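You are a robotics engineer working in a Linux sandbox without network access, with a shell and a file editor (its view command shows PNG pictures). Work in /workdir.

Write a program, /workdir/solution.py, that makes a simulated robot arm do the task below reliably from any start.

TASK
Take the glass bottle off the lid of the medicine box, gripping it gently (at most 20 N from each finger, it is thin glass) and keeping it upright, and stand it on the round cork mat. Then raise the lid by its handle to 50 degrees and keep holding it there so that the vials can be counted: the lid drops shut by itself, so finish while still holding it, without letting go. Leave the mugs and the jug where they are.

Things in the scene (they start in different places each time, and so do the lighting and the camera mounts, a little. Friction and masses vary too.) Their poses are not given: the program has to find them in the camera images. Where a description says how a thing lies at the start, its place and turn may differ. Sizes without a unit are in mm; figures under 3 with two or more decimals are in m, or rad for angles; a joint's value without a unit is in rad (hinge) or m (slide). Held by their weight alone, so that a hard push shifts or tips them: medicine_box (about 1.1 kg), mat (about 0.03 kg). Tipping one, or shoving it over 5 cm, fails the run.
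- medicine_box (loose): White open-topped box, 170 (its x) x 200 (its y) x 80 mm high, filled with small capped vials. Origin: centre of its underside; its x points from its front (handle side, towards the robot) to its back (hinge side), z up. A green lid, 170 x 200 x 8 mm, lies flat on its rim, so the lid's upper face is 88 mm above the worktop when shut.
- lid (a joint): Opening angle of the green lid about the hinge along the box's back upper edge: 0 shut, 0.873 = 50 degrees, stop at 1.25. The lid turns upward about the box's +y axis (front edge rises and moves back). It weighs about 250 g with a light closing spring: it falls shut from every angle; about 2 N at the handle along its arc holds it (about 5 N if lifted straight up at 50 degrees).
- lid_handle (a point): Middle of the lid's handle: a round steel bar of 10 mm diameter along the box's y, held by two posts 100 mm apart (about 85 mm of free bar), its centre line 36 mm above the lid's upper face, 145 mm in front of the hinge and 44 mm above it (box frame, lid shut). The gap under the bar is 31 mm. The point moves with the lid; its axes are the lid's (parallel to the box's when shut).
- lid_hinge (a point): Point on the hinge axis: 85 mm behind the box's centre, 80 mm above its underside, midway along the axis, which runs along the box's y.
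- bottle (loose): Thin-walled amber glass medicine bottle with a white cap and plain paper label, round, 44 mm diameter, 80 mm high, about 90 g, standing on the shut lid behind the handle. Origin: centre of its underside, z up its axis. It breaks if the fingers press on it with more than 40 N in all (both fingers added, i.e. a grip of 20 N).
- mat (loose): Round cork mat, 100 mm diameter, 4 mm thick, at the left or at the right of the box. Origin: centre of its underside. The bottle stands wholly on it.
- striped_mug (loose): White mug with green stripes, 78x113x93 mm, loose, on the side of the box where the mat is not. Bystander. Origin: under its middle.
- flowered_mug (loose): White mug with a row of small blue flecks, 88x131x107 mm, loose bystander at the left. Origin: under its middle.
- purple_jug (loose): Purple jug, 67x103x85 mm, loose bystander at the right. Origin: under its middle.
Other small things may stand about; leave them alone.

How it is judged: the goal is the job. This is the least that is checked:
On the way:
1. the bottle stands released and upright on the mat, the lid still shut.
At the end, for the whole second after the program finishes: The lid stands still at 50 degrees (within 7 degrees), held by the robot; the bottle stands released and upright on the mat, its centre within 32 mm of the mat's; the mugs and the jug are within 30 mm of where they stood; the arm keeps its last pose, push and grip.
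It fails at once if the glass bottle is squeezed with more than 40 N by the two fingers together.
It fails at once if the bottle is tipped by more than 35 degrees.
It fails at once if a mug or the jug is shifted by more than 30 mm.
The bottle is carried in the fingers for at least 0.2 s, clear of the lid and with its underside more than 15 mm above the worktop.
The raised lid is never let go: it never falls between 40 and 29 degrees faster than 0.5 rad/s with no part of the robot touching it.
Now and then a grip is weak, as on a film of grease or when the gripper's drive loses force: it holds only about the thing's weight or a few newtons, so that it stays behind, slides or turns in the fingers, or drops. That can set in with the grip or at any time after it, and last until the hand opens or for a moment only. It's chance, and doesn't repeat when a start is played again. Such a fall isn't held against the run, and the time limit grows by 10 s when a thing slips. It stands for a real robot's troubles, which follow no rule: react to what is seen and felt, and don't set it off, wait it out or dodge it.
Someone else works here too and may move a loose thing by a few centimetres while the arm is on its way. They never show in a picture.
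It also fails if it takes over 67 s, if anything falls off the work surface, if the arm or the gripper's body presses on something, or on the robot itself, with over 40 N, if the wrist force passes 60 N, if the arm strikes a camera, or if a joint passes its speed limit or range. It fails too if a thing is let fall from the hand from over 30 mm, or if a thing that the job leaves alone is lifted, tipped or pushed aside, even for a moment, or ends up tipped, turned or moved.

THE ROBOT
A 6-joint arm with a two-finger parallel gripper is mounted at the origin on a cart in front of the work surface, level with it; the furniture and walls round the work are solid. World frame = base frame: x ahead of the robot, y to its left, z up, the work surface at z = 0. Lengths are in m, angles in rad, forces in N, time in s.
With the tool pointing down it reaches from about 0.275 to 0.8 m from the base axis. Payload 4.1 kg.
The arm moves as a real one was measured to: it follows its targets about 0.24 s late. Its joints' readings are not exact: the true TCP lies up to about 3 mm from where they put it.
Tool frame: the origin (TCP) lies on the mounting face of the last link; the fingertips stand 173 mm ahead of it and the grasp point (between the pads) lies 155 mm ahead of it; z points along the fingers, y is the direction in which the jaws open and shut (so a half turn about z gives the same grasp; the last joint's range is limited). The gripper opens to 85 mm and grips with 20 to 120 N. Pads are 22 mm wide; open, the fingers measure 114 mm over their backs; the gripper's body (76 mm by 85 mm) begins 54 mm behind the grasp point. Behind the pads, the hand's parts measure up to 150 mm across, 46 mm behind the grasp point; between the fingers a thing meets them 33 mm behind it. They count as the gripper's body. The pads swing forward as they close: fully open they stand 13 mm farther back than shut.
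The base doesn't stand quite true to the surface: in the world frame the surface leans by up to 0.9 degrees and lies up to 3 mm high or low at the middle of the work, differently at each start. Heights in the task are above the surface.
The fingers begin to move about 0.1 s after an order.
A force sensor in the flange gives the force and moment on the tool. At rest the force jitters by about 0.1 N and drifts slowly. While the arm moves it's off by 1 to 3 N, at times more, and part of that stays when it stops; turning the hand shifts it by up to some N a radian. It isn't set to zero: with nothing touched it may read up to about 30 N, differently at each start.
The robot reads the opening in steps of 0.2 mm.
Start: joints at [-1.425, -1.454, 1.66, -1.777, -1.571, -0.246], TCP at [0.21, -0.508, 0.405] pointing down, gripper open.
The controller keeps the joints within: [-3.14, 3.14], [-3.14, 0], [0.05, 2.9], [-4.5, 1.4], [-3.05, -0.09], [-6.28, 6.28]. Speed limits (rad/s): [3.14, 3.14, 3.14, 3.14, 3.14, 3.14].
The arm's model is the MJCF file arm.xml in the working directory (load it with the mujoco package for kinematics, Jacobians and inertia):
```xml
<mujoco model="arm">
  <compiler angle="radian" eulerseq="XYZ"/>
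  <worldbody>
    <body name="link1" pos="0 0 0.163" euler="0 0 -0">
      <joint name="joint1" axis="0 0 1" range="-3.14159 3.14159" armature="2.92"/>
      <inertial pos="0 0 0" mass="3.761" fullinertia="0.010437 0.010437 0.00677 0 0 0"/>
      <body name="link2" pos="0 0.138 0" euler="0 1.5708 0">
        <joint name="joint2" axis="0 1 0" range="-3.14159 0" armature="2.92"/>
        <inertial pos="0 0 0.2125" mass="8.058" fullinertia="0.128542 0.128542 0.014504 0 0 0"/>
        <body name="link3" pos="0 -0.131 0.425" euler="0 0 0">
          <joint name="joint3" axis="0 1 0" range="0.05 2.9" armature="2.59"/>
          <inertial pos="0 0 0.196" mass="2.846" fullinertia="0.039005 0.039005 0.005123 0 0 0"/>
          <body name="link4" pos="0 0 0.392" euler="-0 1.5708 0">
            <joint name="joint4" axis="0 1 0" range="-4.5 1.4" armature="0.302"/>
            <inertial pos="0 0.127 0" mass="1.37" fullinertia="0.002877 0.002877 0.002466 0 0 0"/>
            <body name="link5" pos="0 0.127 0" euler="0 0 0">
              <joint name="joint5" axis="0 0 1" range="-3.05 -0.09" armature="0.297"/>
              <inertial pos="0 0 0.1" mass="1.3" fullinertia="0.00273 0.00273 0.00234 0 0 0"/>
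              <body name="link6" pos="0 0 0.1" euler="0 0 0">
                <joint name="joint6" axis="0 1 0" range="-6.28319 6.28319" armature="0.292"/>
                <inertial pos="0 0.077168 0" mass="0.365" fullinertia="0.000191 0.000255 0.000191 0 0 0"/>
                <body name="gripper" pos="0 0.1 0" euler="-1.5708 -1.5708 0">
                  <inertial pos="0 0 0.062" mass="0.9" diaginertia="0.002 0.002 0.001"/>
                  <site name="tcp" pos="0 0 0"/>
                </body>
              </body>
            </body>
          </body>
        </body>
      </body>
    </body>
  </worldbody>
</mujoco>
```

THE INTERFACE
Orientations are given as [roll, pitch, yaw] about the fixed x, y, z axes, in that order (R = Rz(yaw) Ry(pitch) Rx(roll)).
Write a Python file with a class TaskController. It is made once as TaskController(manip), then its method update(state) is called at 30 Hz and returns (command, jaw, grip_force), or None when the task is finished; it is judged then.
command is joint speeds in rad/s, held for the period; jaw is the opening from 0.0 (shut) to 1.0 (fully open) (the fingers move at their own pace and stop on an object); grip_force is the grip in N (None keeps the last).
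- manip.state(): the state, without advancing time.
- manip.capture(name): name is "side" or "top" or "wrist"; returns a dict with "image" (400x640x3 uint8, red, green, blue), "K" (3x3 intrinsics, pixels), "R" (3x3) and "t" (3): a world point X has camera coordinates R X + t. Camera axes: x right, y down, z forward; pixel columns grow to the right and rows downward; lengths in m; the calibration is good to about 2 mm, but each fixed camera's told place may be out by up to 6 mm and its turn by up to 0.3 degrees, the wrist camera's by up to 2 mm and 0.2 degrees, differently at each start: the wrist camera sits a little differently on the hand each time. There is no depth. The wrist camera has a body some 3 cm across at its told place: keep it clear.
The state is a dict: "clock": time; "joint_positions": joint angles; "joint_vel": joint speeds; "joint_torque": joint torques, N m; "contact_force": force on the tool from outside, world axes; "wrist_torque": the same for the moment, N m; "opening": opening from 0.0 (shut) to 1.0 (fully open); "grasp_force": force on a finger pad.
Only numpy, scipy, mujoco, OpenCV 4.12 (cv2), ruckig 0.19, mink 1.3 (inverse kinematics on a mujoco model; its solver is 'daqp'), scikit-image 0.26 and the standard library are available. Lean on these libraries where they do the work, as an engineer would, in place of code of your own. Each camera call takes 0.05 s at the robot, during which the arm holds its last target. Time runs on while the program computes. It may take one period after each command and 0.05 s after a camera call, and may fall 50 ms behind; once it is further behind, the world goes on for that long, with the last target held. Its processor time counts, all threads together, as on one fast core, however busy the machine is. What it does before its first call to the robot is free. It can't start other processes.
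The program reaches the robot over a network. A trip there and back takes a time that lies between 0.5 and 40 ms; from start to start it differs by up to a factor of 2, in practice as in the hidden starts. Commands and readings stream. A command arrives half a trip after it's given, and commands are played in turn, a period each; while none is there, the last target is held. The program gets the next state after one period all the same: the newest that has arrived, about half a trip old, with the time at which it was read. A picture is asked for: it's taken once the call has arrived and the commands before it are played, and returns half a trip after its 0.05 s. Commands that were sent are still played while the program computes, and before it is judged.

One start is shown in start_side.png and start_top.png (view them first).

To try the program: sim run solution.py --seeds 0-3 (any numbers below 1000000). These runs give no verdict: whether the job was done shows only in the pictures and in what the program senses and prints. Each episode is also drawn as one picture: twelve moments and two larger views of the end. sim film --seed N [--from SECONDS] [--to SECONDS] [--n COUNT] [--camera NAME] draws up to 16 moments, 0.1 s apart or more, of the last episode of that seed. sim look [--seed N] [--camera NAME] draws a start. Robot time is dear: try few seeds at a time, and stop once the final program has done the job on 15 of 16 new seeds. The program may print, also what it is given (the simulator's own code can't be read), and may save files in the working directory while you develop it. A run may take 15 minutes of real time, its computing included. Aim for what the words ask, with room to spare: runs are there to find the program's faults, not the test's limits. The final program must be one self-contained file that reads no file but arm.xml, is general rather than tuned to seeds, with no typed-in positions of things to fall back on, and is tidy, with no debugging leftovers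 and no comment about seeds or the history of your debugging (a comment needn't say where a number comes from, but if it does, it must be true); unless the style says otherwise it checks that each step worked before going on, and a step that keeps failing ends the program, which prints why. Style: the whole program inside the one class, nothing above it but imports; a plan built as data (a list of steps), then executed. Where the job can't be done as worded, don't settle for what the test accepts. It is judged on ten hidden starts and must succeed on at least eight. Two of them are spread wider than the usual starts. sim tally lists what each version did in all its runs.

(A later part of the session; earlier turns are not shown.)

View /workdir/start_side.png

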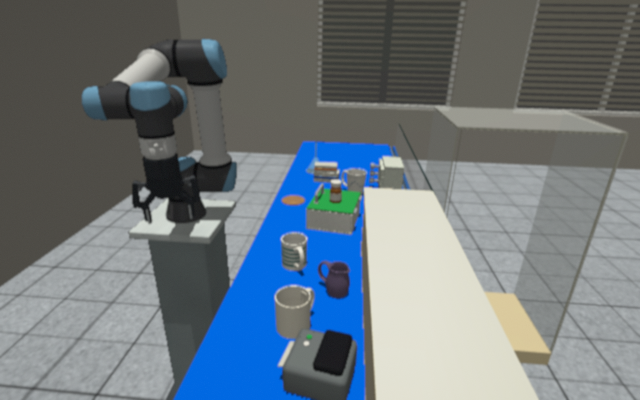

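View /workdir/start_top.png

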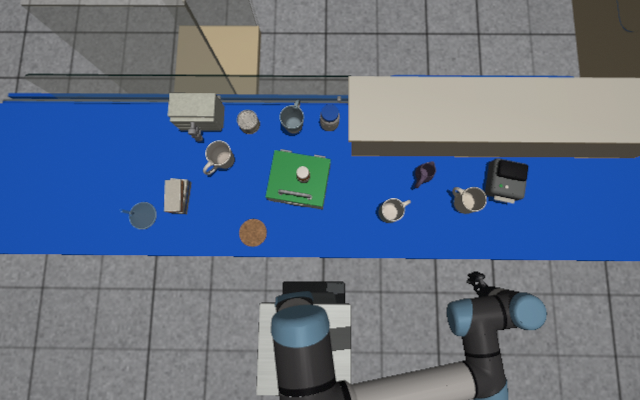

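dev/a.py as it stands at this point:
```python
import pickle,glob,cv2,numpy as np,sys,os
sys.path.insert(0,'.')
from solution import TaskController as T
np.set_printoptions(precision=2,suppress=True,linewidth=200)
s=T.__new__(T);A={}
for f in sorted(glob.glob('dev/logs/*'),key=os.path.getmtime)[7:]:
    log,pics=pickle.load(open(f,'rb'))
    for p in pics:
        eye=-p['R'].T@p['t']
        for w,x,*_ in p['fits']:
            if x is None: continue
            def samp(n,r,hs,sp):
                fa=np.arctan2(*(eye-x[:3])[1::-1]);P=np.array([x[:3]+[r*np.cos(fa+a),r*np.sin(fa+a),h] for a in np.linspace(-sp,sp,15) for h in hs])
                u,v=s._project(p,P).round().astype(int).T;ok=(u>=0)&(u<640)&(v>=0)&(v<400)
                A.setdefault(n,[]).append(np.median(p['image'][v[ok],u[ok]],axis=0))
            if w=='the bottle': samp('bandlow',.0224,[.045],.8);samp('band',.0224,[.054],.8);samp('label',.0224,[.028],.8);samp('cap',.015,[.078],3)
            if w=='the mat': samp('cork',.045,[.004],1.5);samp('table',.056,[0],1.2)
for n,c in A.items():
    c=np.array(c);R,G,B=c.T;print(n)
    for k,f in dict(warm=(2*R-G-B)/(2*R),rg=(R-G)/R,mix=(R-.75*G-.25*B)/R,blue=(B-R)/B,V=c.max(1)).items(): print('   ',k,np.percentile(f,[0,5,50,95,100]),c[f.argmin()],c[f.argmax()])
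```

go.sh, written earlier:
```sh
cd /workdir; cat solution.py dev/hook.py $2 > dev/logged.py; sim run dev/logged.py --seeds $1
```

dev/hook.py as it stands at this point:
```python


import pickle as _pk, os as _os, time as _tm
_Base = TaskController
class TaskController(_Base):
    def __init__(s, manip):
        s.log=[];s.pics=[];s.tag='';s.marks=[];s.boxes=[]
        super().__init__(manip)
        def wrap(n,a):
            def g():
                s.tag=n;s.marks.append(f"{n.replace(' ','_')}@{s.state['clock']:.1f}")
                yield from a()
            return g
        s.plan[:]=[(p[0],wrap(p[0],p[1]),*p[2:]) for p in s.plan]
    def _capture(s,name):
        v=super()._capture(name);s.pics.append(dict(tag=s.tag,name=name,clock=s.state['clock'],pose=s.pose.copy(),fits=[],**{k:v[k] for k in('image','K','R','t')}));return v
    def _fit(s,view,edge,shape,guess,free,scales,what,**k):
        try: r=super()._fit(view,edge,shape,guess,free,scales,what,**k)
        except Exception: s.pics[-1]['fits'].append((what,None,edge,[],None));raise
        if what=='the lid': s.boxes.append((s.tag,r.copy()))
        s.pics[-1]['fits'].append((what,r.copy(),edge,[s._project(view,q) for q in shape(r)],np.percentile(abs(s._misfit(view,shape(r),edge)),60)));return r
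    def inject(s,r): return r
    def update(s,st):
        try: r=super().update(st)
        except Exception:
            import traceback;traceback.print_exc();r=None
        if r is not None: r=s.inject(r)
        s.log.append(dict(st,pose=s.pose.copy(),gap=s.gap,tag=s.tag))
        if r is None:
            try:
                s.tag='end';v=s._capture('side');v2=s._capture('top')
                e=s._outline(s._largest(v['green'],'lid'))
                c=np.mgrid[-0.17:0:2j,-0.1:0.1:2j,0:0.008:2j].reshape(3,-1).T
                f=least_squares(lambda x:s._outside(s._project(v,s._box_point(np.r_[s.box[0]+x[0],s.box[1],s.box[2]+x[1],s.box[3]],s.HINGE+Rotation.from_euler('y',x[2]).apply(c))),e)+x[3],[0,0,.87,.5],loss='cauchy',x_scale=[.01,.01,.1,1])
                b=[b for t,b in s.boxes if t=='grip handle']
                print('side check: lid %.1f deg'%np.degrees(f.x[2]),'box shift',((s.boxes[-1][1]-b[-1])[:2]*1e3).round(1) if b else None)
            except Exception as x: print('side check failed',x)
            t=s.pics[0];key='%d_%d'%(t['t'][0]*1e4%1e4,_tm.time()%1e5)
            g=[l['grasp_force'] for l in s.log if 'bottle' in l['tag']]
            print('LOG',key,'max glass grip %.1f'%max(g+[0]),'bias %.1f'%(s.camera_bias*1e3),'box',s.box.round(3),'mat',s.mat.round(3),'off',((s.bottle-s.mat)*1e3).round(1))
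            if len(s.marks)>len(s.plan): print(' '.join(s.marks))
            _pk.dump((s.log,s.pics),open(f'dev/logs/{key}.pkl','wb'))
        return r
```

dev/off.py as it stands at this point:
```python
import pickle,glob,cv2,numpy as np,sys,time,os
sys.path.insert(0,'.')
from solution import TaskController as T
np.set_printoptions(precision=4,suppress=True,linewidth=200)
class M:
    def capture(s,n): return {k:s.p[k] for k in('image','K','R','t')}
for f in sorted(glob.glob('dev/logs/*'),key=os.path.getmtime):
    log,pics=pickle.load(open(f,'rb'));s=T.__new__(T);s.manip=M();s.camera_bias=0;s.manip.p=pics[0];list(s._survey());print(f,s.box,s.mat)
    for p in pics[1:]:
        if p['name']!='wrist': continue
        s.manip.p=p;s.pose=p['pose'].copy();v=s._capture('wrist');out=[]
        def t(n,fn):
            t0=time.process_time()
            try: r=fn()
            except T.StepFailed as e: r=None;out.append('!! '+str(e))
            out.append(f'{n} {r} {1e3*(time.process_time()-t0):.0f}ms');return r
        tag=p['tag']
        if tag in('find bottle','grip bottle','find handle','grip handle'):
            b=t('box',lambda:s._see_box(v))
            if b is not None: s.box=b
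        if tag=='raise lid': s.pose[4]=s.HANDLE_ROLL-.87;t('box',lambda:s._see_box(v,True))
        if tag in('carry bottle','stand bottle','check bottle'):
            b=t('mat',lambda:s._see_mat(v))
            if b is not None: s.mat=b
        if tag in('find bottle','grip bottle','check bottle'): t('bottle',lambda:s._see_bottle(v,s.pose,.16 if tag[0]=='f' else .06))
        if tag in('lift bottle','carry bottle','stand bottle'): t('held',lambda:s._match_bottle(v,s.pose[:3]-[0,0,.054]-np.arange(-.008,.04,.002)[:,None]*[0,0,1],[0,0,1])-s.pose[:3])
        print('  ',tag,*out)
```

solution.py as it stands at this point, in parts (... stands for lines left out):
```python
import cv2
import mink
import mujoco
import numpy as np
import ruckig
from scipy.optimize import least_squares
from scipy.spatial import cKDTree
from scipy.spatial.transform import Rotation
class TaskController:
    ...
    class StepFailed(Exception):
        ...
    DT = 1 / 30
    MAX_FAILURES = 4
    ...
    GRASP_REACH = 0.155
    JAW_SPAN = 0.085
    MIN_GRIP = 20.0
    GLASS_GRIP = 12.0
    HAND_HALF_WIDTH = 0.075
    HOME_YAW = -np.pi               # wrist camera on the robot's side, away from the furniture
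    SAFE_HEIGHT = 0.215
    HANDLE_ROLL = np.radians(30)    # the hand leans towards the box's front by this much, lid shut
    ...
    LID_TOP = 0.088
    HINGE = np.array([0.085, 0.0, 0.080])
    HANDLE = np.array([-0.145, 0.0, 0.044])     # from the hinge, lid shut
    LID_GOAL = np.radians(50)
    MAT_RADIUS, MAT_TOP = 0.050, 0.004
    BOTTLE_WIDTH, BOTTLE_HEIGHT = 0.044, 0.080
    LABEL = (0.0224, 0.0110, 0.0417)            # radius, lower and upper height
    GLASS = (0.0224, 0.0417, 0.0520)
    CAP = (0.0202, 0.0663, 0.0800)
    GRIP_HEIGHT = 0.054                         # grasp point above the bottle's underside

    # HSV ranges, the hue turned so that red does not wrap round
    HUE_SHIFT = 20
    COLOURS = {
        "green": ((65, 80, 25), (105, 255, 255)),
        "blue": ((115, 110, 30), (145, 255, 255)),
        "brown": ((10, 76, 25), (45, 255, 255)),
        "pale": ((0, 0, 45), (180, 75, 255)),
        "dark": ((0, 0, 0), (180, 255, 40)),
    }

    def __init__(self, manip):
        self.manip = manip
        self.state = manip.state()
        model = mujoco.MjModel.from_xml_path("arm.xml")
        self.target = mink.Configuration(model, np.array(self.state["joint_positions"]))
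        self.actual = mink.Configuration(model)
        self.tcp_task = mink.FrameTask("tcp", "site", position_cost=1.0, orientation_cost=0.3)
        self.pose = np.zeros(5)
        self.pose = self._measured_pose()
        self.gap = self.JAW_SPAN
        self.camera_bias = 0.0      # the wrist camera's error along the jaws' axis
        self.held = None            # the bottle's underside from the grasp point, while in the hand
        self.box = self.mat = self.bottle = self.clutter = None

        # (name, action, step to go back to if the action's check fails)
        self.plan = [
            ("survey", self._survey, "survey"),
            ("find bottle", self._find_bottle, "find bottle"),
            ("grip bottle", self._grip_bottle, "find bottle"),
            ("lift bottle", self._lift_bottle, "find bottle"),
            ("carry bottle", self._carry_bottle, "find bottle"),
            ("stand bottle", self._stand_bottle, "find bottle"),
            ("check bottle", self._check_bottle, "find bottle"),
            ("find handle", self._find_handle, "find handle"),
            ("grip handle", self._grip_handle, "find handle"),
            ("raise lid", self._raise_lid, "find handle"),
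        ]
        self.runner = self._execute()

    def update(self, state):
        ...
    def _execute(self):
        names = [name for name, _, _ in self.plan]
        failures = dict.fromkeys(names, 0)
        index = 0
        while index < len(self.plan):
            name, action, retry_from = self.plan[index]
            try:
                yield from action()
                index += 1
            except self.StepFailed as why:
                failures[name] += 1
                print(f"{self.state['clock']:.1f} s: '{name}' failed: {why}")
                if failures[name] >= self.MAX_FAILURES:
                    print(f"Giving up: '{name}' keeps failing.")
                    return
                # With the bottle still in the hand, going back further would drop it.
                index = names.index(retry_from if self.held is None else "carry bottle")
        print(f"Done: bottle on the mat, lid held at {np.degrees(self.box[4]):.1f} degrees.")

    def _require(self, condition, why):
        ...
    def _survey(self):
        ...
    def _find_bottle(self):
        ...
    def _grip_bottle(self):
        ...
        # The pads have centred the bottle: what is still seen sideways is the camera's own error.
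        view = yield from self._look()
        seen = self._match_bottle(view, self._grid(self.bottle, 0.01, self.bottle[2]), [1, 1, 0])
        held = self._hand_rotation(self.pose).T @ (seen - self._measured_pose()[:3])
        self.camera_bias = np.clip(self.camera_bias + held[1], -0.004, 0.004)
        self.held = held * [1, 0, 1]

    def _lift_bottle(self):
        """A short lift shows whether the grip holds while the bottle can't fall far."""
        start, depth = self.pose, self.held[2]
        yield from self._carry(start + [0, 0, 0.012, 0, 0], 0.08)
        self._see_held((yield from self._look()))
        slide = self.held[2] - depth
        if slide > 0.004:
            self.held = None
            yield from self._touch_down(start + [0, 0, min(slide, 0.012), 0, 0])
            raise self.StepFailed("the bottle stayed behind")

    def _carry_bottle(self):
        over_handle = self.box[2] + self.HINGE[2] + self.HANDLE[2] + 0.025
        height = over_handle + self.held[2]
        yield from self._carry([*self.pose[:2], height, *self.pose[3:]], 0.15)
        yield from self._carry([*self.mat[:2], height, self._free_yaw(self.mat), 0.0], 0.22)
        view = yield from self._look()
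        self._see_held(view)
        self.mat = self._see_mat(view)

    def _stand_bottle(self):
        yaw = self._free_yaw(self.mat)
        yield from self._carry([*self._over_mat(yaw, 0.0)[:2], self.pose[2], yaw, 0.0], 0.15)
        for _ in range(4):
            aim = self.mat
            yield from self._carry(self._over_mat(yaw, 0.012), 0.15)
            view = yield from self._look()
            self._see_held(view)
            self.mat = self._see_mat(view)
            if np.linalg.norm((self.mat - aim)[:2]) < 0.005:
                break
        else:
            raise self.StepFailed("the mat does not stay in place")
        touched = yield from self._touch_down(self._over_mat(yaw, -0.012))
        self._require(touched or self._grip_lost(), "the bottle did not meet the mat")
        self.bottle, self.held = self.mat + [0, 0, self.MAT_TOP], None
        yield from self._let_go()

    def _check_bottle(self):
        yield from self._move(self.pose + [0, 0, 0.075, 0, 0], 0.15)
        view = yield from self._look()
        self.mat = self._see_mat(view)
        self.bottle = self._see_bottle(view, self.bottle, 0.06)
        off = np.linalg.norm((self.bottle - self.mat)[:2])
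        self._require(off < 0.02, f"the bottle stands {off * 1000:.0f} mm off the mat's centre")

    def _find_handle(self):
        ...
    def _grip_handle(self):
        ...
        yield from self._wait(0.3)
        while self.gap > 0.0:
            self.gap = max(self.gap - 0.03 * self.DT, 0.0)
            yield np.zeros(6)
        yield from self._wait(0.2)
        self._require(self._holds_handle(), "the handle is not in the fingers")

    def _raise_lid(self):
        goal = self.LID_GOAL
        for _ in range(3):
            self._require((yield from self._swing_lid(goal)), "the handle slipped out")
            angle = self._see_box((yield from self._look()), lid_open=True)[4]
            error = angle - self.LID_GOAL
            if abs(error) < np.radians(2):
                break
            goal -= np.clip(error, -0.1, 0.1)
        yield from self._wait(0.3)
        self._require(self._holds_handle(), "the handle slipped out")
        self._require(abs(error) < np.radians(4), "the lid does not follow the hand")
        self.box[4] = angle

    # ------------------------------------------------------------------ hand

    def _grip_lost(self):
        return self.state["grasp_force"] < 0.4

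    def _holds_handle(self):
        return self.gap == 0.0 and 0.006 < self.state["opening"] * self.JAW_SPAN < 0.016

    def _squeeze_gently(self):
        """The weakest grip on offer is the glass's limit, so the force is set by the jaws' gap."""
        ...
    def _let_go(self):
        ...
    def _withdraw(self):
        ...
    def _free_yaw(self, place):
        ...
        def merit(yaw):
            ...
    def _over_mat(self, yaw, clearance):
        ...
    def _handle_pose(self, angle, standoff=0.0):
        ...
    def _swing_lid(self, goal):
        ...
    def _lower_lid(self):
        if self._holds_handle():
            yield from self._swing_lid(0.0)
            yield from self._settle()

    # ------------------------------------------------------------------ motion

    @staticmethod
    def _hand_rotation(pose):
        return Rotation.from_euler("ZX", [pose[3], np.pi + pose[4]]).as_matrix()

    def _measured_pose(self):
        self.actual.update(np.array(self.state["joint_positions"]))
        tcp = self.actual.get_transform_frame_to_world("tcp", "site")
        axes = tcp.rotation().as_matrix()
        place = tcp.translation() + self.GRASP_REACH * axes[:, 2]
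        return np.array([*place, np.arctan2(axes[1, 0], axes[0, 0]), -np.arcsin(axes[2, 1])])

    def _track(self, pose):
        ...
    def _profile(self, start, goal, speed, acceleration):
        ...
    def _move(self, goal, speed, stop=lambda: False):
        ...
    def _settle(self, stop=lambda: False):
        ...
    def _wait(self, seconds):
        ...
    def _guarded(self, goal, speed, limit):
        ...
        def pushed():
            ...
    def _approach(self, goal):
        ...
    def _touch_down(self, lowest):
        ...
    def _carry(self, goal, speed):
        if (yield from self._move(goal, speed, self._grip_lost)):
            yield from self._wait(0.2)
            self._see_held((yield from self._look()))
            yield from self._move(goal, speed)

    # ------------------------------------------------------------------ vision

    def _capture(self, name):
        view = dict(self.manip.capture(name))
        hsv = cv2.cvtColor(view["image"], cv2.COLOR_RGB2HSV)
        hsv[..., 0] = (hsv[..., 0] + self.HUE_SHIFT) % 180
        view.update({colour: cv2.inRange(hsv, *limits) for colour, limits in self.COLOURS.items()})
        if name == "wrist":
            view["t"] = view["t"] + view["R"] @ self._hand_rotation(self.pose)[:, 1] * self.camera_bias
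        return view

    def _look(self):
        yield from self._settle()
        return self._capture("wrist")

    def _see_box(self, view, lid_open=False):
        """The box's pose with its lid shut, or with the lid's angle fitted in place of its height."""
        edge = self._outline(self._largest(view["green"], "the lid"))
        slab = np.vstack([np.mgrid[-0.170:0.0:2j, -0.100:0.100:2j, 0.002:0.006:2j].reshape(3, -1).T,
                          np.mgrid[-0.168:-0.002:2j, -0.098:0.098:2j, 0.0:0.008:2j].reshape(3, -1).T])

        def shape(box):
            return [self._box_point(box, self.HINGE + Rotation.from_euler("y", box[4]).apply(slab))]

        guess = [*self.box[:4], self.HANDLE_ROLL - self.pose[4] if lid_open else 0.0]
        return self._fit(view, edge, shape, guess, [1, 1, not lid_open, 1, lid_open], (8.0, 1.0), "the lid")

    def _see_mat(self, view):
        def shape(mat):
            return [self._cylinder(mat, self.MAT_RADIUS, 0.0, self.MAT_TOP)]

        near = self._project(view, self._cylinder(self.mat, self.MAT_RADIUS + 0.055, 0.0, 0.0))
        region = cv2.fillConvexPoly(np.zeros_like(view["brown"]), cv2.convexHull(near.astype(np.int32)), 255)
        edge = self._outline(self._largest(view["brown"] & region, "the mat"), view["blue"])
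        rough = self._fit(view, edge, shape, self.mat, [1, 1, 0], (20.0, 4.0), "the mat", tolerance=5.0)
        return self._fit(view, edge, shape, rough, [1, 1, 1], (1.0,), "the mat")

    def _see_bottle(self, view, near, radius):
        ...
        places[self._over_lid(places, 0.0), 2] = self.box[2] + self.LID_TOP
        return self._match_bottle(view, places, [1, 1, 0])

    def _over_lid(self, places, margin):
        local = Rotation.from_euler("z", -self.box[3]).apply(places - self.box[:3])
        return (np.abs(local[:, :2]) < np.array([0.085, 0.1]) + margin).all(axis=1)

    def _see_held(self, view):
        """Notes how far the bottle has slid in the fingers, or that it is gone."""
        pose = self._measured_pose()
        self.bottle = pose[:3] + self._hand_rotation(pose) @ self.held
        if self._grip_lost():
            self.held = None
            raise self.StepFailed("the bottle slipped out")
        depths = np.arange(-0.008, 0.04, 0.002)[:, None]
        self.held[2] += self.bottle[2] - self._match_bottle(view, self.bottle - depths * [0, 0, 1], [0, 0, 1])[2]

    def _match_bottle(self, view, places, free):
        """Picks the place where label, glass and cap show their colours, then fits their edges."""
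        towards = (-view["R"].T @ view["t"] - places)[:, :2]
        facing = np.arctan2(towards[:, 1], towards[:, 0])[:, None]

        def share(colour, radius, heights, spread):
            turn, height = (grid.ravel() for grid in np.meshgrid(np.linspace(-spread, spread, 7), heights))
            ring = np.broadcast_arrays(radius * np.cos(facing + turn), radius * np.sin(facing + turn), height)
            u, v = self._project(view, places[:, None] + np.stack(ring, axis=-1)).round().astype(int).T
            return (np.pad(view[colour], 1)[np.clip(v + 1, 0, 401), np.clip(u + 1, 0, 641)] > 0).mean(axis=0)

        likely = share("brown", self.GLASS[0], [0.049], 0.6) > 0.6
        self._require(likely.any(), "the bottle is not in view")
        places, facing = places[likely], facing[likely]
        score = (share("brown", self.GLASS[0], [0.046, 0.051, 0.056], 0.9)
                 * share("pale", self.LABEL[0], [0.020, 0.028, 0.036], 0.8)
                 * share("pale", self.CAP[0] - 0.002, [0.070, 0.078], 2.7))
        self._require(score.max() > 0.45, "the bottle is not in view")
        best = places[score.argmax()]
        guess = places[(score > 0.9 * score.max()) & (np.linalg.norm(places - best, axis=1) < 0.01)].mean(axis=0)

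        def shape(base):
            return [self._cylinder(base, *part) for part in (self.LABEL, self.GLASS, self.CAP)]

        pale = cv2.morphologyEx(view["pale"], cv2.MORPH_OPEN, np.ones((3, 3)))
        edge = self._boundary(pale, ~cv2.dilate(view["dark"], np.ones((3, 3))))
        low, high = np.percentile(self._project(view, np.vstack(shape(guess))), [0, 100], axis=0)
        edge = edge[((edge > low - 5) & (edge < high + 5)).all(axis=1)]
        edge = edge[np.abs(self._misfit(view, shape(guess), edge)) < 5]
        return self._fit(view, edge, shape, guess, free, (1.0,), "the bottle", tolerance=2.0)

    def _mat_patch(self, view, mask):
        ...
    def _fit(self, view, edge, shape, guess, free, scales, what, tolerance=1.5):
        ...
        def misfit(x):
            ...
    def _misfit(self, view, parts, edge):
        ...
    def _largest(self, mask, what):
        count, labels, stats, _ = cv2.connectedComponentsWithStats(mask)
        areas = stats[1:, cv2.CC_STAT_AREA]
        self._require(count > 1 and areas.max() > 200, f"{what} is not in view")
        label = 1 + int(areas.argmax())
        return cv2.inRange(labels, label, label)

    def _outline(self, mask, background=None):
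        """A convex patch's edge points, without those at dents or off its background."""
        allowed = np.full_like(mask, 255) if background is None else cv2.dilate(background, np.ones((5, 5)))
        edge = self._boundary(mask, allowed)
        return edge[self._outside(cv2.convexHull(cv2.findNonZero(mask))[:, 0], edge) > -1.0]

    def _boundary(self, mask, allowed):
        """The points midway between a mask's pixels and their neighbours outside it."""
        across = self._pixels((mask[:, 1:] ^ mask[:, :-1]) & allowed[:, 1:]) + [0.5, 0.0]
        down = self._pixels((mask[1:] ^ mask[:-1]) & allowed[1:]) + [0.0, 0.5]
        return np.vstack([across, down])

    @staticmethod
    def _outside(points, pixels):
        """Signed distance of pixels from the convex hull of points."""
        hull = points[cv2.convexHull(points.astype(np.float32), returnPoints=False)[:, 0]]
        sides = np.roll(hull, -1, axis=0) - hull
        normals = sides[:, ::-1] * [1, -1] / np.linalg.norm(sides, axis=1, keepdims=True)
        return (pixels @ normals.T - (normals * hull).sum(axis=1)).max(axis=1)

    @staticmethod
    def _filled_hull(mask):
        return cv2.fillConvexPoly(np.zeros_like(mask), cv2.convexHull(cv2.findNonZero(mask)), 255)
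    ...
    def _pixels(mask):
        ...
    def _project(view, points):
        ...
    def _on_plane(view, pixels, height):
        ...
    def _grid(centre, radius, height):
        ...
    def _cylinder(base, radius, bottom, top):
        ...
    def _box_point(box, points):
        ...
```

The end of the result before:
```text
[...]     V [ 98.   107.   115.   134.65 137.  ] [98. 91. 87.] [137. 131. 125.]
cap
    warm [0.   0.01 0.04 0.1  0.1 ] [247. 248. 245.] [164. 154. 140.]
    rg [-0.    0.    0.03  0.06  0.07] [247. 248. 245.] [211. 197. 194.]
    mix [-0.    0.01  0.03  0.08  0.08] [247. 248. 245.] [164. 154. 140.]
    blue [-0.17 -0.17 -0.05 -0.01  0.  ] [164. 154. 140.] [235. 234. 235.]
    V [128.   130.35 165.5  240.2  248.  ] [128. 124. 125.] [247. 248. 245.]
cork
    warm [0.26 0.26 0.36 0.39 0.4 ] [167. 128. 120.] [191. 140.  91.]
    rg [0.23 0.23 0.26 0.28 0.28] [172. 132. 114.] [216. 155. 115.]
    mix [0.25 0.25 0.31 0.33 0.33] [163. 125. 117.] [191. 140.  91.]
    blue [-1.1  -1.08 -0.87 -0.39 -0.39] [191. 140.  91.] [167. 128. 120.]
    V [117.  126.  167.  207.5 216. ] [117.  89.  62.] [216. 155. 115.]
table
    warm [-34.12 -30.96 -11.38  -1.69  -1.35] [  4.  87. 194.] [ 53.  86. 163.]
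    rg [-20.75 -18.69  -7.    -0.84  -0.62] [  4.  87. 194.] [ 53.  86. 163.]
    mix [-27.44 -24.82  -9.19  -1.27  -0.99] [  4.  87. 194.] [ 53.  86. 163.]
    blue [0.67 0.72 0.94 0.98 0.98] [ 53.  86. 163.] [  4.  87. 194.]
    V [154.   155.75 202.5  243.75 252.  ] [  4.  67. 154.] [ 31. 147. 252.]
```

```bash
cd /workdir; python - <<'E'
s=open('solution.py').read()
def rep(a,b):
    global s
    assert s.count(a)==1,a
    s=s.replace(a,b)
def between(a,b,new):
    global s
    i=s.index(a);j=s.index(b,i);s=s[:i]+new+s[j:]
between("    # HSV ranges","    def __init__","")
between("    def _capture","    def _look",'''    def _capture(self, name):
        """A picture's calibration and its colour masks. Ratios of channels ignore shadows."""
        view = dict(self.manip.capture(name))
        red, green, blue = cv2.split(view["image"].astype(np.float32))
        masks = {
            "green": green - np.maximum(red, blue) > 0.12 * green + 5,
            "blue": (blue - red > 0.35 * blue + 10) & (blue > green),
            "brown": (0.75 * green + 0.25 * blue < 0.87 * red - 3) & (red > 1.12 * blue),
            "dark": np.maximum(green, np.maximum(red, blue)) < 45,
        }
        masks["pale"] = ~np.any(list(masks.values()), axis=0)
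        view.update({colour: mask.astype(np.uint8) * 255 for colour, mask in masks.items()})
        if name == "wrist":
            view["t"] = view["t"] + view["R"] @ self._hand_rotation(self.pose)[:, 1] * self.camera_bias
        return view

''')
rep('''        edge = self._outline(self._largest(view["brown"] & region, "the mat"), view["blue"])
''','''        cork = self._grow(self._largest(view["brown"] & region, "the mat")) & ~view["blue"]
        edge = self._outline(cork, self._grow(view["blue"]))
''')
rep('''self._outline(self._largest(view["green"], "the lid"))''','''self._outline(self._largest(view["green"], "the lid"), ~self._grow(view["dark"]))''')
between("    def _outline","    def _boundary",'''    def _outline(self, mask, allowed):
        """A convex patch's edge points, without those at dents, where something hides it."""
        edge = self._boundary(mask, allowed)
        return edge[self._outside(cv2.convexHull(cv2.findNonZero(mask))[:, 0], edge) > -1.0]

''')
rep('''        edge = self._boundary(pale, ~cv2.dilate(view["dark"], np.ones((3, 3))))
''','''        coloured = view["brown"] | view["green"] | view["blue"]
        edge = self._boundary(pale, self._grow(coloured) & ~self._grow(view["dark"]))
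''')
rep('''"the bottle", tolerance=2.0)''','''"the bottle", tolerance=3.0)''')
rep('''    @staticmethod
    def _filled_hull''','''    @staticmethod
    def _grow(mask):
        return cv2.dilate(mask, np.ones((3, 3)))

    @staticmethod
    def _filled_hull''')
between("    def _see_held","    def _match_bottle",'''    def _see_held(self, view):
        """Notes how far the bottle has slid in the fingers, or that it is gone."""
        pose = self._measured_pose()
        self.bottle = pose[:3] + self._hand_rotation(pose) @ self.held
        places = self.bottle - np.arange(-0.014, 0.035, 0.001)[:, None] * [0, 0, 1]
        try:
            seen = self._match_bottle(view, places, [0, 0, 1])
        except self.StepFailed:
            if not self._grip_lost():
                raise
            self.held = None
            raise self.StepFailed("the bottle slipped out") from None
        self.held[2] += self.bottle[2] - seen[2]
        self.bottle = seen

''')
between("    def _lift_bottle","    def _check_bottle",'''    def _lift_bottle(self):
        """A short lift shows whether the grip holds while the bottle can't fall far."""
        start, depth = self.pose, self.held[2]
        yield from self._move(start + [0, 0, 0.012, 0, 0], 0.08)
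        self._see_held((yield from self._look()))
        slide = self.held[2] - depth
        if slide > 0.004 or self.state["grasp_force"] < self.GLASS_GRIP / 3:
            yield from self._touch_down(start + [0, 0, np.clip(slide, 0.0, 0.012), 0, 0])
            self.held = None
            raise self.StepFailed("the grip on the bottle is weak")

    def _carry_bottle(self):
        """From the lid the way leads over the box's centre, which keeps it off the furniture."""
        via = self.box[:2] if self._over_lid(self.pose[None, :3], 0.0)[0] else self.pose[:2]
        height = self.box[2] + self.HINGE[2] + self.HANDLE[2] + 0.025 + self.held[2]
        yield from self._carry([*via, height, *self.pose[3:]], 0.15)
        yield from self._carry([*self.mat[:2], height, self._free_yaw(self.mat), 0.0], 0.22)
        view = yield from self._look()
        self._see_held(view)
        self.mat = self._see_mat(view)

    def _stand_bottle(self):
        yaw = self._free_yaw(self.mat)
        yield from self._carry([*self._over_mat(yaw, 0.0)[:2], self.pose[2], yaw, 0.0], 0.15)
        for _ in range(4):
            aim = self.mat
            yield from self._carry(self._over_mat(yaw, 0.012), 0.15)
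            view = yield from self._look()
            self._see_held(view)
            self.mat = self._see_mat(view)
            if np.linalg.norm((self.mat - aim)[:2]) < 0.005:
                break
        else:
            raise self.StepFailed("the mat does not stay in place")
        if not (yield from self._touch_down(self._over_mat(yaw, -0.008))):
            # In a weak grip the bottle lands unfelt and the fingers slide on down it.
            self._see_held((yield from self._look()))
            self._require(self.bottle[2] < self.mat[2] + self.MAT_TOP + 0.005, "the bottle did not meet the mat")
        self.bottle, self.held = self.mat + [0, 0, self.MAT_TOP], None
        yield from self._let_go()

''')
between("    def _raise_lid","    # ------------------------------------------------------------------ hand",'''    def _raise_lid(self):
        goal = self.LID_GOAL
        for _ in range(3):
            self._require((yield from self._swing_lid(goal)), "the handle slipped out")
            self.lid_angle = self._see_box((yield from self._look()), lid_open=True)[4]
            error = self.lid_angle - self.LID_GOAL
            if abs(error) < np.radians(2):
                return
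            self._require(abs(self.lid_angle - goal) < np.radians(10), "the handle slides in the fingers")
            goal -= error
        raise self.StepFailed("the lid does not follow the hand")

    def _check_lid(self):
        yield from self._wait(0.5)
        angle = self._see_box((yield from self._look()), lid_open=True)[4]
        self._require(self._holds_handle(), "the handle slipped out")
        self._require(abs(angle - self.lid_angle) < np.radians(1), "the lid does not stand still")

''')
rep('''            ("raise lid", self._raise_lid, "find handle"),
''','''            ("raise lid", self._raise_lid, "find handle"),
            ("check lid", self._check_lid, "find handle"),
''')
rep("np.degrees(self.box[4])","np.degrees(self.lid_angle)")
rep("self.box = self.mat = self.bottle = self.clutter = None","self.box = self.mat = self.bottle = self.clutter = self.lid_angle = None")
rep("0.006 < self.state[\"opening\"] * self.JAW_SPAN < 0.016","self.state[\"opening\"] * self.JAW_SPAN > 0.005")
open('solution.py','w').write(s)
h=open('dev/hook.py').read()
h=h.replace("s._outline(s._largest(v['green'],'lid'))","s._outline(s._largest(v['green'],'lid'),v['green']*0+255)")
open('dev/hook.py','w').write(h)
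t=open('dev/off.py').read()
t=t.replace("s.pose[4]=s.HANDLE_ROLL-.87;","").replace("if tag=='raise lid':","if tag=='raise lid' and s.pose[4]!=0:").replace("-s.pose[:3])\n","-s.pose[:3])\n")
t=t.replace("    def capture","    def capture").replace("class M:","""RES=[]
_f=T._fit
def fit(s,view,edge,shape,*a,**k):
    r=_f(s,view,edge,shape,*a,**k);RES.append((a[3],k.get('tolerance'),np.percentile(abs(s._misfit(view,shape(r),edge)),60)));return r
T._fit=fit
class M:""")
t+="""
for k in set(r[:2] for r in RES): print('RES',k,np.percentile([r[2] for r in RES if r[:2]==k],[50,90,99,100]))
"""
open('dev/off.py','w').write(t)
E
OMP_NUM_THREADS=1 python dev/off.py > dev/off.txt; grep -E '!!|RES' dev/off.txt; grep -A14 -E '9609|9546_22' dev/off.txt
cat > dev/a.py <<'E'
import pickle,glob,cv2,numpy as np,sys,os
sys.path.insert(0,'.')
from solution import TaskController as T
class M:
    def capture(s,n): return {k:s.p[k] for k in('image','K','R','t')}
s=T.__new__(T);s.manip=M();s.camera_bias=0;r=[]
for k,ii in (('9609',(0,6,9,10)),('9546_22',(0,1,6,8)),('9577_22',(0,6,7,8))):
  log,pics=pickle.load(open(glob.glob(f'dev/logs/{k}*')[0],'rb'));q=[]
  for i in ii:
    p=pics[i];s.manip.p=p;s.pose=p['pose'];v=s._capture('wrist')
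    q.append(np.dstack([v['pale']|v['blue'],v['pale']|v['green'],v['pale']|v['brown']])[40:340,90:570])
  r.append(np.hstack(q))
cv2.imwrite('dev/m.png',np.vstack(r))
E
python dev/a.py
```

View /workdir/dev/m.png

```text
RES ('the mat', None) [0.2796 0.3563 0.3798 0.3868]
RES ('the mat', 5.0) [0.3187 0.5162 0.7336 0.7746]
RES ('the bottle', 3.0) [0.6667 0.9452 1.2035 1.6839]
RES ('the lid', None) [0.3341 0.4998 0.8008 0.8468]
dev/logs/9546_22051.pkl [0.493  0.1823 0.     0.5566 0.    ] [ 0.3657 -0.2658  0.    ]
   find bottle box [0.5024 0.1738 0.0005 0.5722 0.    ] 18ms bottle [0.563  0.1681 0.0885] 44ms
   grip bottle box [0.5017 0.1728 0.0001 0.5724 0.    ] 16ms bottle [0.5626 0.1672 0.0881] 31ms
   grip bottle box [0.5017 0.1729 0.0008 0.5728 0.    ] 17ms bottle [0.5621 0.1671 0.0888] 33ms
   grip bottle box [0.5017 0.1729 0.0008 0.5721 0.    ] 17ms bottle [0.5623 0.1646 0.0888] 31ms
   lift bottle held [ 0.      0.     -0.0547] 8ms
   carry bottle mat [ 0.3742 -0.2753  0.0038] 15ms held [ 0.      0.     -0.0542] 10ms
   stand bottle mat [ 0.3743 -0.2755  0.0029] 13ms held [ 0.      0.     -0.0541] 10ms
   check bottle mat [ 0.3742 -0.2754  0.003 ] 12ms bottle [ 0.3764 -0.2752  0.007 ] 16ms
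   find handle box [0.4987 0.1791 0.0008 0.5724 0.    ] 15ms
   grip handle box [0.4988 0.1788 0.0012 0.5725 0.    ] 16ms
   grip handle box [0.4989 0.1786 0.001  0.5724 0.    ] 15ms
   raise lid box [0.4979 0.1789 0.001  0.5761 0.8882] 15ms
dev/logs/9577_22051.pkl [ 0.5639 -0.0629  0.     -0.3953  0.    ] [0.5202 0.2911 0.    ]
   find bottle box [ 0.5744 -0.0653  0.0016 -0.3767  0.    ] 16ms bottle [ 0.5671 -0.0879  0.0896] 49ms
--
dev/logs/9609_22093.pkl [ 0.6333 -0.0332  0.      0.4199  0.    ] [ 0.5517 -0.4046  0.    ]
   find bottle box [ 0.6313 -0.0354 -0.0012  0.4366  0.    ] 17ms bottle [ 0.6859 -0.0467  0.0868] 47ms
   grip bottle box [ 0.6306 -0.0364 -0.001   0.4355  0.    ] 16ms bottle [ 0.6813 -0.0465  0.087 ] 31ms
   grip bottle box [ 0.6305 -0.0366 -0.0004  0.4361  0.    ] 19ms bottle [ 0.6811 -0.0465  0.0876] 35ms
   grip bottle box [ 0.6305 -0.0367 -0.0003  0.4371  0.    ] 18ms bottle [ 0.6809 -0.0469  0.0877] 34ms
   lift bottle held [ 0.      0.     -0.0548] 11ms
   carry bottle mat [ 0.5289 -0.4192  0.0028] 16ms held [ 0.      0.     -0.0547] 9ms
   carry bottle mat [ 0.5288 -0.4192  0.0028] 13ms held [ 0.      0.     -0.0545] 11ms
   carry bottle mat [ 0.5288 -0.4192  0.0029] 12ms held [ 0.      0.     -0.0549] 10ms
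   stand bottle mat [ 0.529  -0.4185  0.0024] 13ms held [ 0.     0.    -0.054] 11ms
   check bottle mat [ 0.5289 -0.4185  0.002 ] 12ms bottle [ 0.5306 -0.4183  0.006 ] 19ms
   find handle box [ 0.6301 -0.0337 -0.0016  0.4368  0.    ] 15ms
   grip handle box [ 0.6299 -0.0338 -0.001   0.4346  0.    ] 15ms
   grip handle box [ 0.6298 -0.0339 -0.001   0.4342  0.    ] 15ms
   raise lid box [ 0.629  -0.0335 -0.001   0.4354  0.8825] 15ms
```

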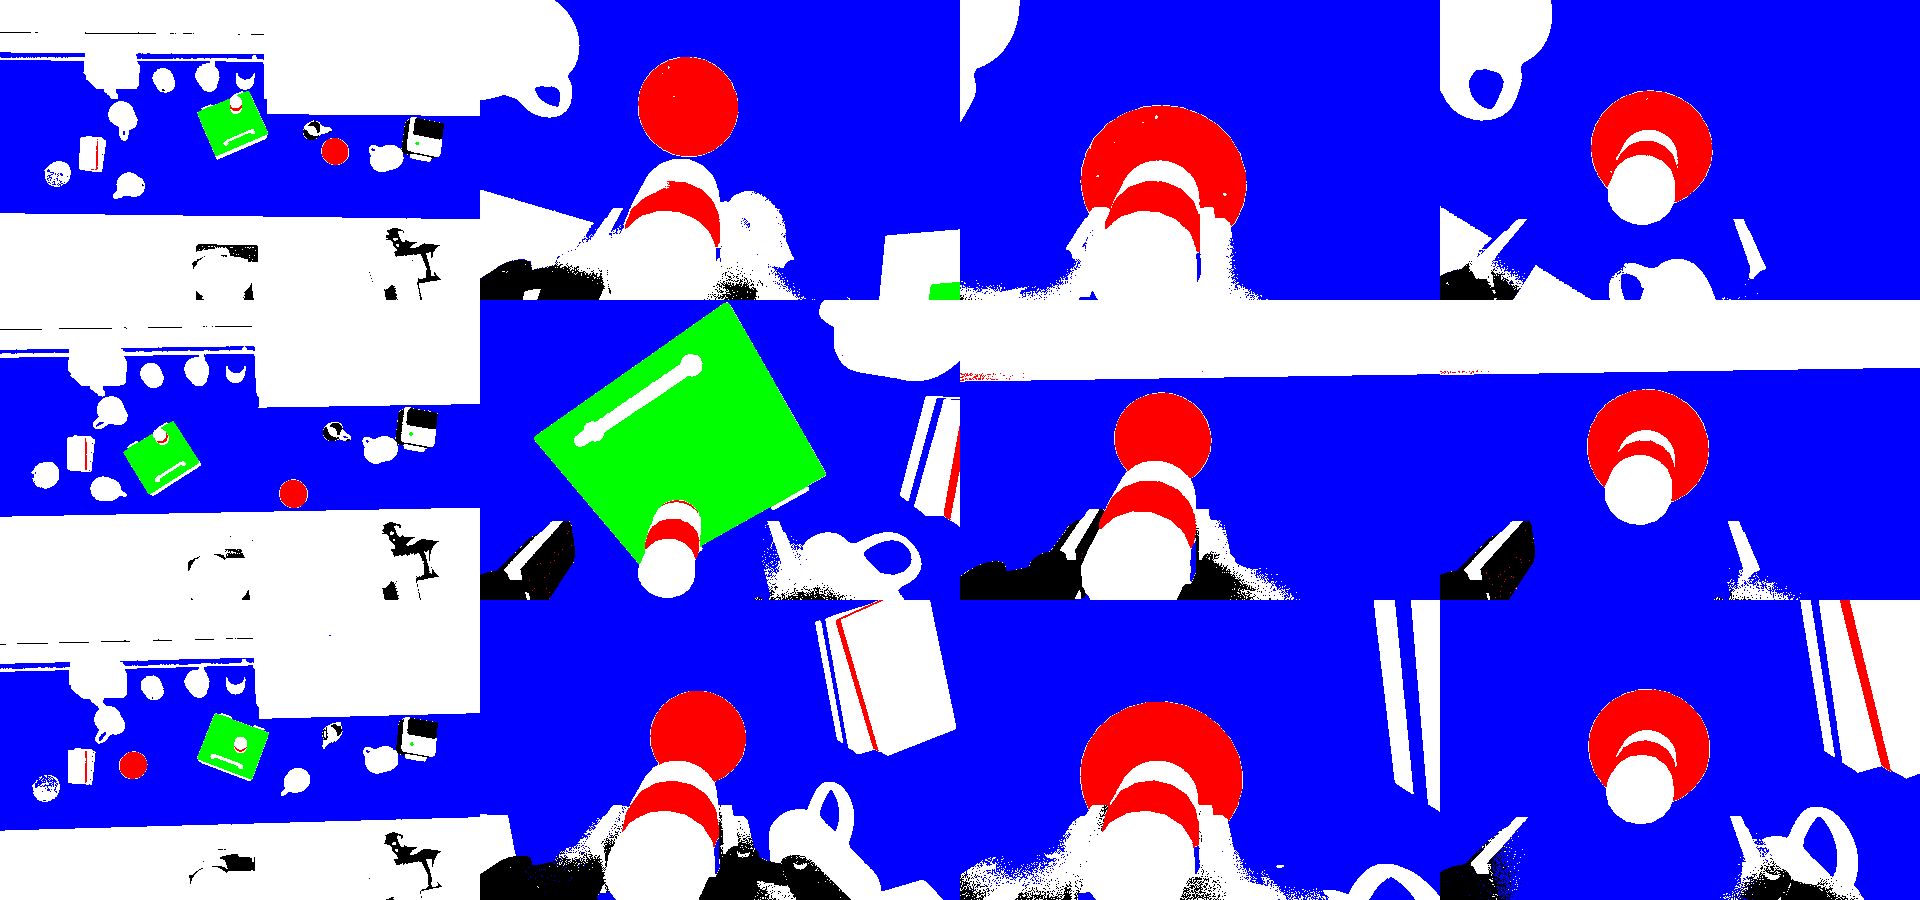

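```bash
cd /workdir; sed -i 's/0.35 \* blue + 10/0.35 * blue + 25/; s/shape(guess), edge)) < 5\]/shape(guess), edge)) < 8]/; s/edge > low - 5) \& (edge < high + 5/edge > low - 8) \& (edge < high + 8/; s/guess, free, (1.0,), "the bottle"/guess, free, (4.0, 1.0), "the bottle"/' solution.py
OMP_NUM_THREADS=1 python dev/off.py > dev/off.txt; grep -E '!!|RES' dev/off.txt; grep -E 'logs|bottle \[|held' dev/off.txt | sed 's/box \[[^]]*\]//;s/mat \[[^]]*\]//' | awk '/logs/{printf "\n"} {match($0,/(bottle|held) \[[^]]*\]/); printf "%s ", substr($0,RSTART+5,RLENGTH-5)}' | cut -c1-250
cat > dev/inj.py <<'E'

_B2=TaskController
class TaskController(_B2):
    t0=None;done=0;FAULT=None
    def inject(s,r):
        if s.FAULT is None:
            k=int(s.box[0]*1e4)%1
            s.FAULT=PICK(s)
            print('fault',s.FAULT)
        tag,delay,dur,gap=s.FAULT
        if s.tag==tag and s.t0 is None: s.t0=s.state['clock']
        if s.t0 is not None and delay<=s.state['clock']-s.t0<delay+dur and s.tag==tag: return r[0],max(r[1],gap/.085),r[2]
        return r
def PICK(s):
    F={0:('carry bottle',0.25,1,.0445),1:('carry bottle',1.6,1,.0445),2:('lift bottle',0,3,.0445),3:('raise lid',1.2,.5,.03)}
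    x=s.box[0]
    return F[0] if abs(x-.563)<.003 and s.box[1]<-.1 else F[1] if s.box[1]>.15 else F[2] if x<.5 else F[3]
E
sh dev/go.sh 0-3 dev/inj.py
```

```text
RES ('the lid', None) [0.3341 0.4998 0.8008 0.8468]
RES ('the bottle', 3.0) [0.6791 0.9342 1.2247 1.8674]
RES ('the mat', None) [0.27   0.3341 0.3761 0.3848]
RES ('the mat', 5.0) [0.3354 0.6448 0.8164 0.8456]

 e [ 0.6115 -0.1153  0.0905] e [ 0.6114 -0.1157  0.091 ] e [ 0.6111 -0.1157  0.0916] e [ 0.6112 -0.1166  0.0915] [ 0.      0.     -0.0546] [ 0.      0.     -0.0534] [ 0.      0.     -0.0533] e [ 0.4411 -0.3242  0.0061] 
 e [0.5631 0.1676 0.0883] e [0.5625 0.1672 0.0882] e [0.5626 0.1671 0.0876] e [0.5627 0.1671 0.0876] e [0.5627 0.1671 0.0876] e [0.5627 0.1671 0.0877] 
 e [ 0.567  -0.0885  0.0889] e [ 0.5664 -0.0882  0.0897] e [ 0.5663 -0.0888  0.0899] e [ 0.566  -0.0904  0.0896] [ 0.      0.     -0.0556] [ 0.      0.     -0.0548] e [0.52   0.2909 0.0055] e [0.52   0.2909 0.0055] e [0.52   0.2909 0.0055] e [0.5201 
 e [0.526  0.0464 0.0884] e [0.5256 0.0462 0.0888] e [0.5254 0.0462 0.0892] e [0.5252 0.0449 0.0896] [ 0.      0.     -0.0541] [ 0.      0.     -0.0537] [ 0.      0.     -0.0536] e [0.5516 0.327  0.0081] 
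 e [0.6155 0.0169 0.0887] e [0.6151 0.0175 0.0901] e [0.6145 0.0175 0.0909] e [0.6154 0.0155 0.0883] [ 0.     0.    -0.055] [ 0.      0.     -0.0561] [ 0.      0.     -0.0544] e [ 0.5307 -0.2401  0.0032] 
 e [0.5669 0.0139 0.0866] e [0.5667 0.0136 0.0877] e [0.5669 0.0131 0.0872] e [0.5669 0.0124 0.0871] [ 0.      0.     -0.0558] [ 0.      0.     -0.0551] [ 0.      0.     -0.0556] e [0.3906 0.2375 0.0069] e [0.3907 0.2371 0.0069] e [0.3907 0.2369 0.00
 e [ 0.6051 -0.0164  0.0916] e [ 0.6048 -0.0166  0.0919] e [ 0.6044 -0.0166  0.0924] e [ 0.6043 -0.0175  0.0924] [ 0.      0.     -0.0542] [ 0.      0.     -0.0536] [ 0.      0.     -0.0533] e [ 0.4661 -0.2275  0.0088] 
 e [0.5672 0.0138 0.0867] e [0.5667 0.0136 0.0876] e [0.5669 0.0132 0.0872] e [0.5669 0.0127 0.0872] [ 0.      0.     -0.0546] [ 0.      0.     -0.0538] [ 0.     0.    -0.054] e [0.3918 0.237  0.0071] 
 e [0.6309 0.0271 0.0921] e [0.6301 0.0269 0.0928] e [0.6297 0.0267 0.0929] e [0.6296 0.025  0.0928] [ 0.      0.     -0.0557] [ 0.      0.     -0.0544] [ 0.      0.     -0.0551] e [0.4231 0.177  0.0089] 
 e [0.563  0.168  0.0885] e [0.5626 0.1672 0.0881] e [0.5621 0.1671 0.0888] e [0.5623 0.1646 0.0888] [ 0.      0.     -0.0547] [ 0.      0.     -0.0541] [ 0.      0.     -0.0541] e [ 0.3763 -0.2751  0.0075] 
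 e [ 0.5671 -0.0879  0.0896] e [ 0.5665 -0.0882  0.0895] e [ 0.5663 -0.0888  0.0898] e [ 0.5662 -0.0896  0.0896] [ 0.      0.     -0.0548] [ 0.      0.     -0.0542] [ 0.      0.     -0.0543] e [0.5296 0.2917 0.0054] 
 e [0.653  0.04   0.0881] e [0.6525 0.0392 0.0875] e [0.6523 0.0391 0.0883] e [0.6523 0.0374 0.0883] [ 0.      0.     -0.0543] [ 0.      0.     -0.0538] [ 0.      0.     -0.0537] e [ 0.3933 -0.3862  0.0064] 
 e [ 0.6811 -0.0453  0.0868] e [ 0.6813 -0.0463  0.087 ] e [ 0.6811 -0.0467  0.0876] e [ 0.6809 -0.0469  0.0877] [ 0.      0.     -0.0547] [ 0.      0.     -0.0546] [ 0.      0.     -0.0545] [ 0.      0.     -0.0546] [ 0.      0.     -0.0539] e [ 0.5
seed 0: stopped at 0.00 s: the program stopped with an error, or used up its computing time (0.0 s)
  peaks (forces smoothed over 0.04 s; joint_speed as a share of its limit): {'wrist_N': 0.0, 'joint_speed': 0.0}
  printed:
    Traceback (most recent call last):
      File "/workdir/dev/logged.py", line 651, in update
        if r is not None: r=s.inject(r)
                            ~~~~~~~~^^^
      File "/workdir/dev/logged.py", line 674, in inject
        k=int(s.box[0]*1e4)%1
              ~~~~~^^^
    TypeError: 'NoneType' object is not subscriptable
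seed 1: stopped at 0.00 s: the program stopped with an error, or used up its computing time (0.0 s)
  peaks (forces smoothed over 0.04 s; joint_speed as a share of its limit): {'wrist_N': 0.0, 'joint_speed': 0.0}
  printed:
    Traceback (most recent call last):
      File "/workdir/dev/logged.py", line 651, in update
        if r is not None: r=s.inject(r)
                            ~~~~~~~~^^^
      File "/workdir/dev/logged.py", line 674, in inject
        k=int(s.box[0]*1e4)%1
              ~~~~~^^^
    TypeError: 'NoneType' object is not subscriptable
seed 2: stopped at 0.00 s: the program stopped with an error, or used up its computing time (0.0 s)
  peaks (forces smoothed over 0.04 s; joint_speed as a share of its limit): {'wrist_N': 0.0, 'joint_speed': 0.0}
  printed:
    Traceback (most recent call last):
      File "/workdir/dev/logged.py", line 651, in update
        if r is not None: r=s.inject(r)
                            ~~~~~~~~^^^
      File "/workdir/dev/logged.py", line 674, in inject
        k=int(s.box[0]*1e4)%1
              ~~~~~^^^
    TypeError: 'NoneType' object is not subscriptable
seed 3: stopped at 0.00 s: the program stopped with an error, or used up its computing time (0.0 s)
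  peaks (forces smoothed over 0.04 s; joint_speed as a share of its limit): {'wrist_N': 0.0, 'joint_speed': 0.0}
  printed:
    Traceback (most recent call last):
      File "/workdir/dev/logged.py", line 651, in update
        if r is not None: r=s.inject(r)
                            ~~~~~~~~^^^
      File "/workdir/dev/logged.py", line 674, in inject
        k=int(s.box[0]*1e4)%1
              ~~~~~^^^
    TypeError: 'NoneType' object is not subscriptable
4 run
```

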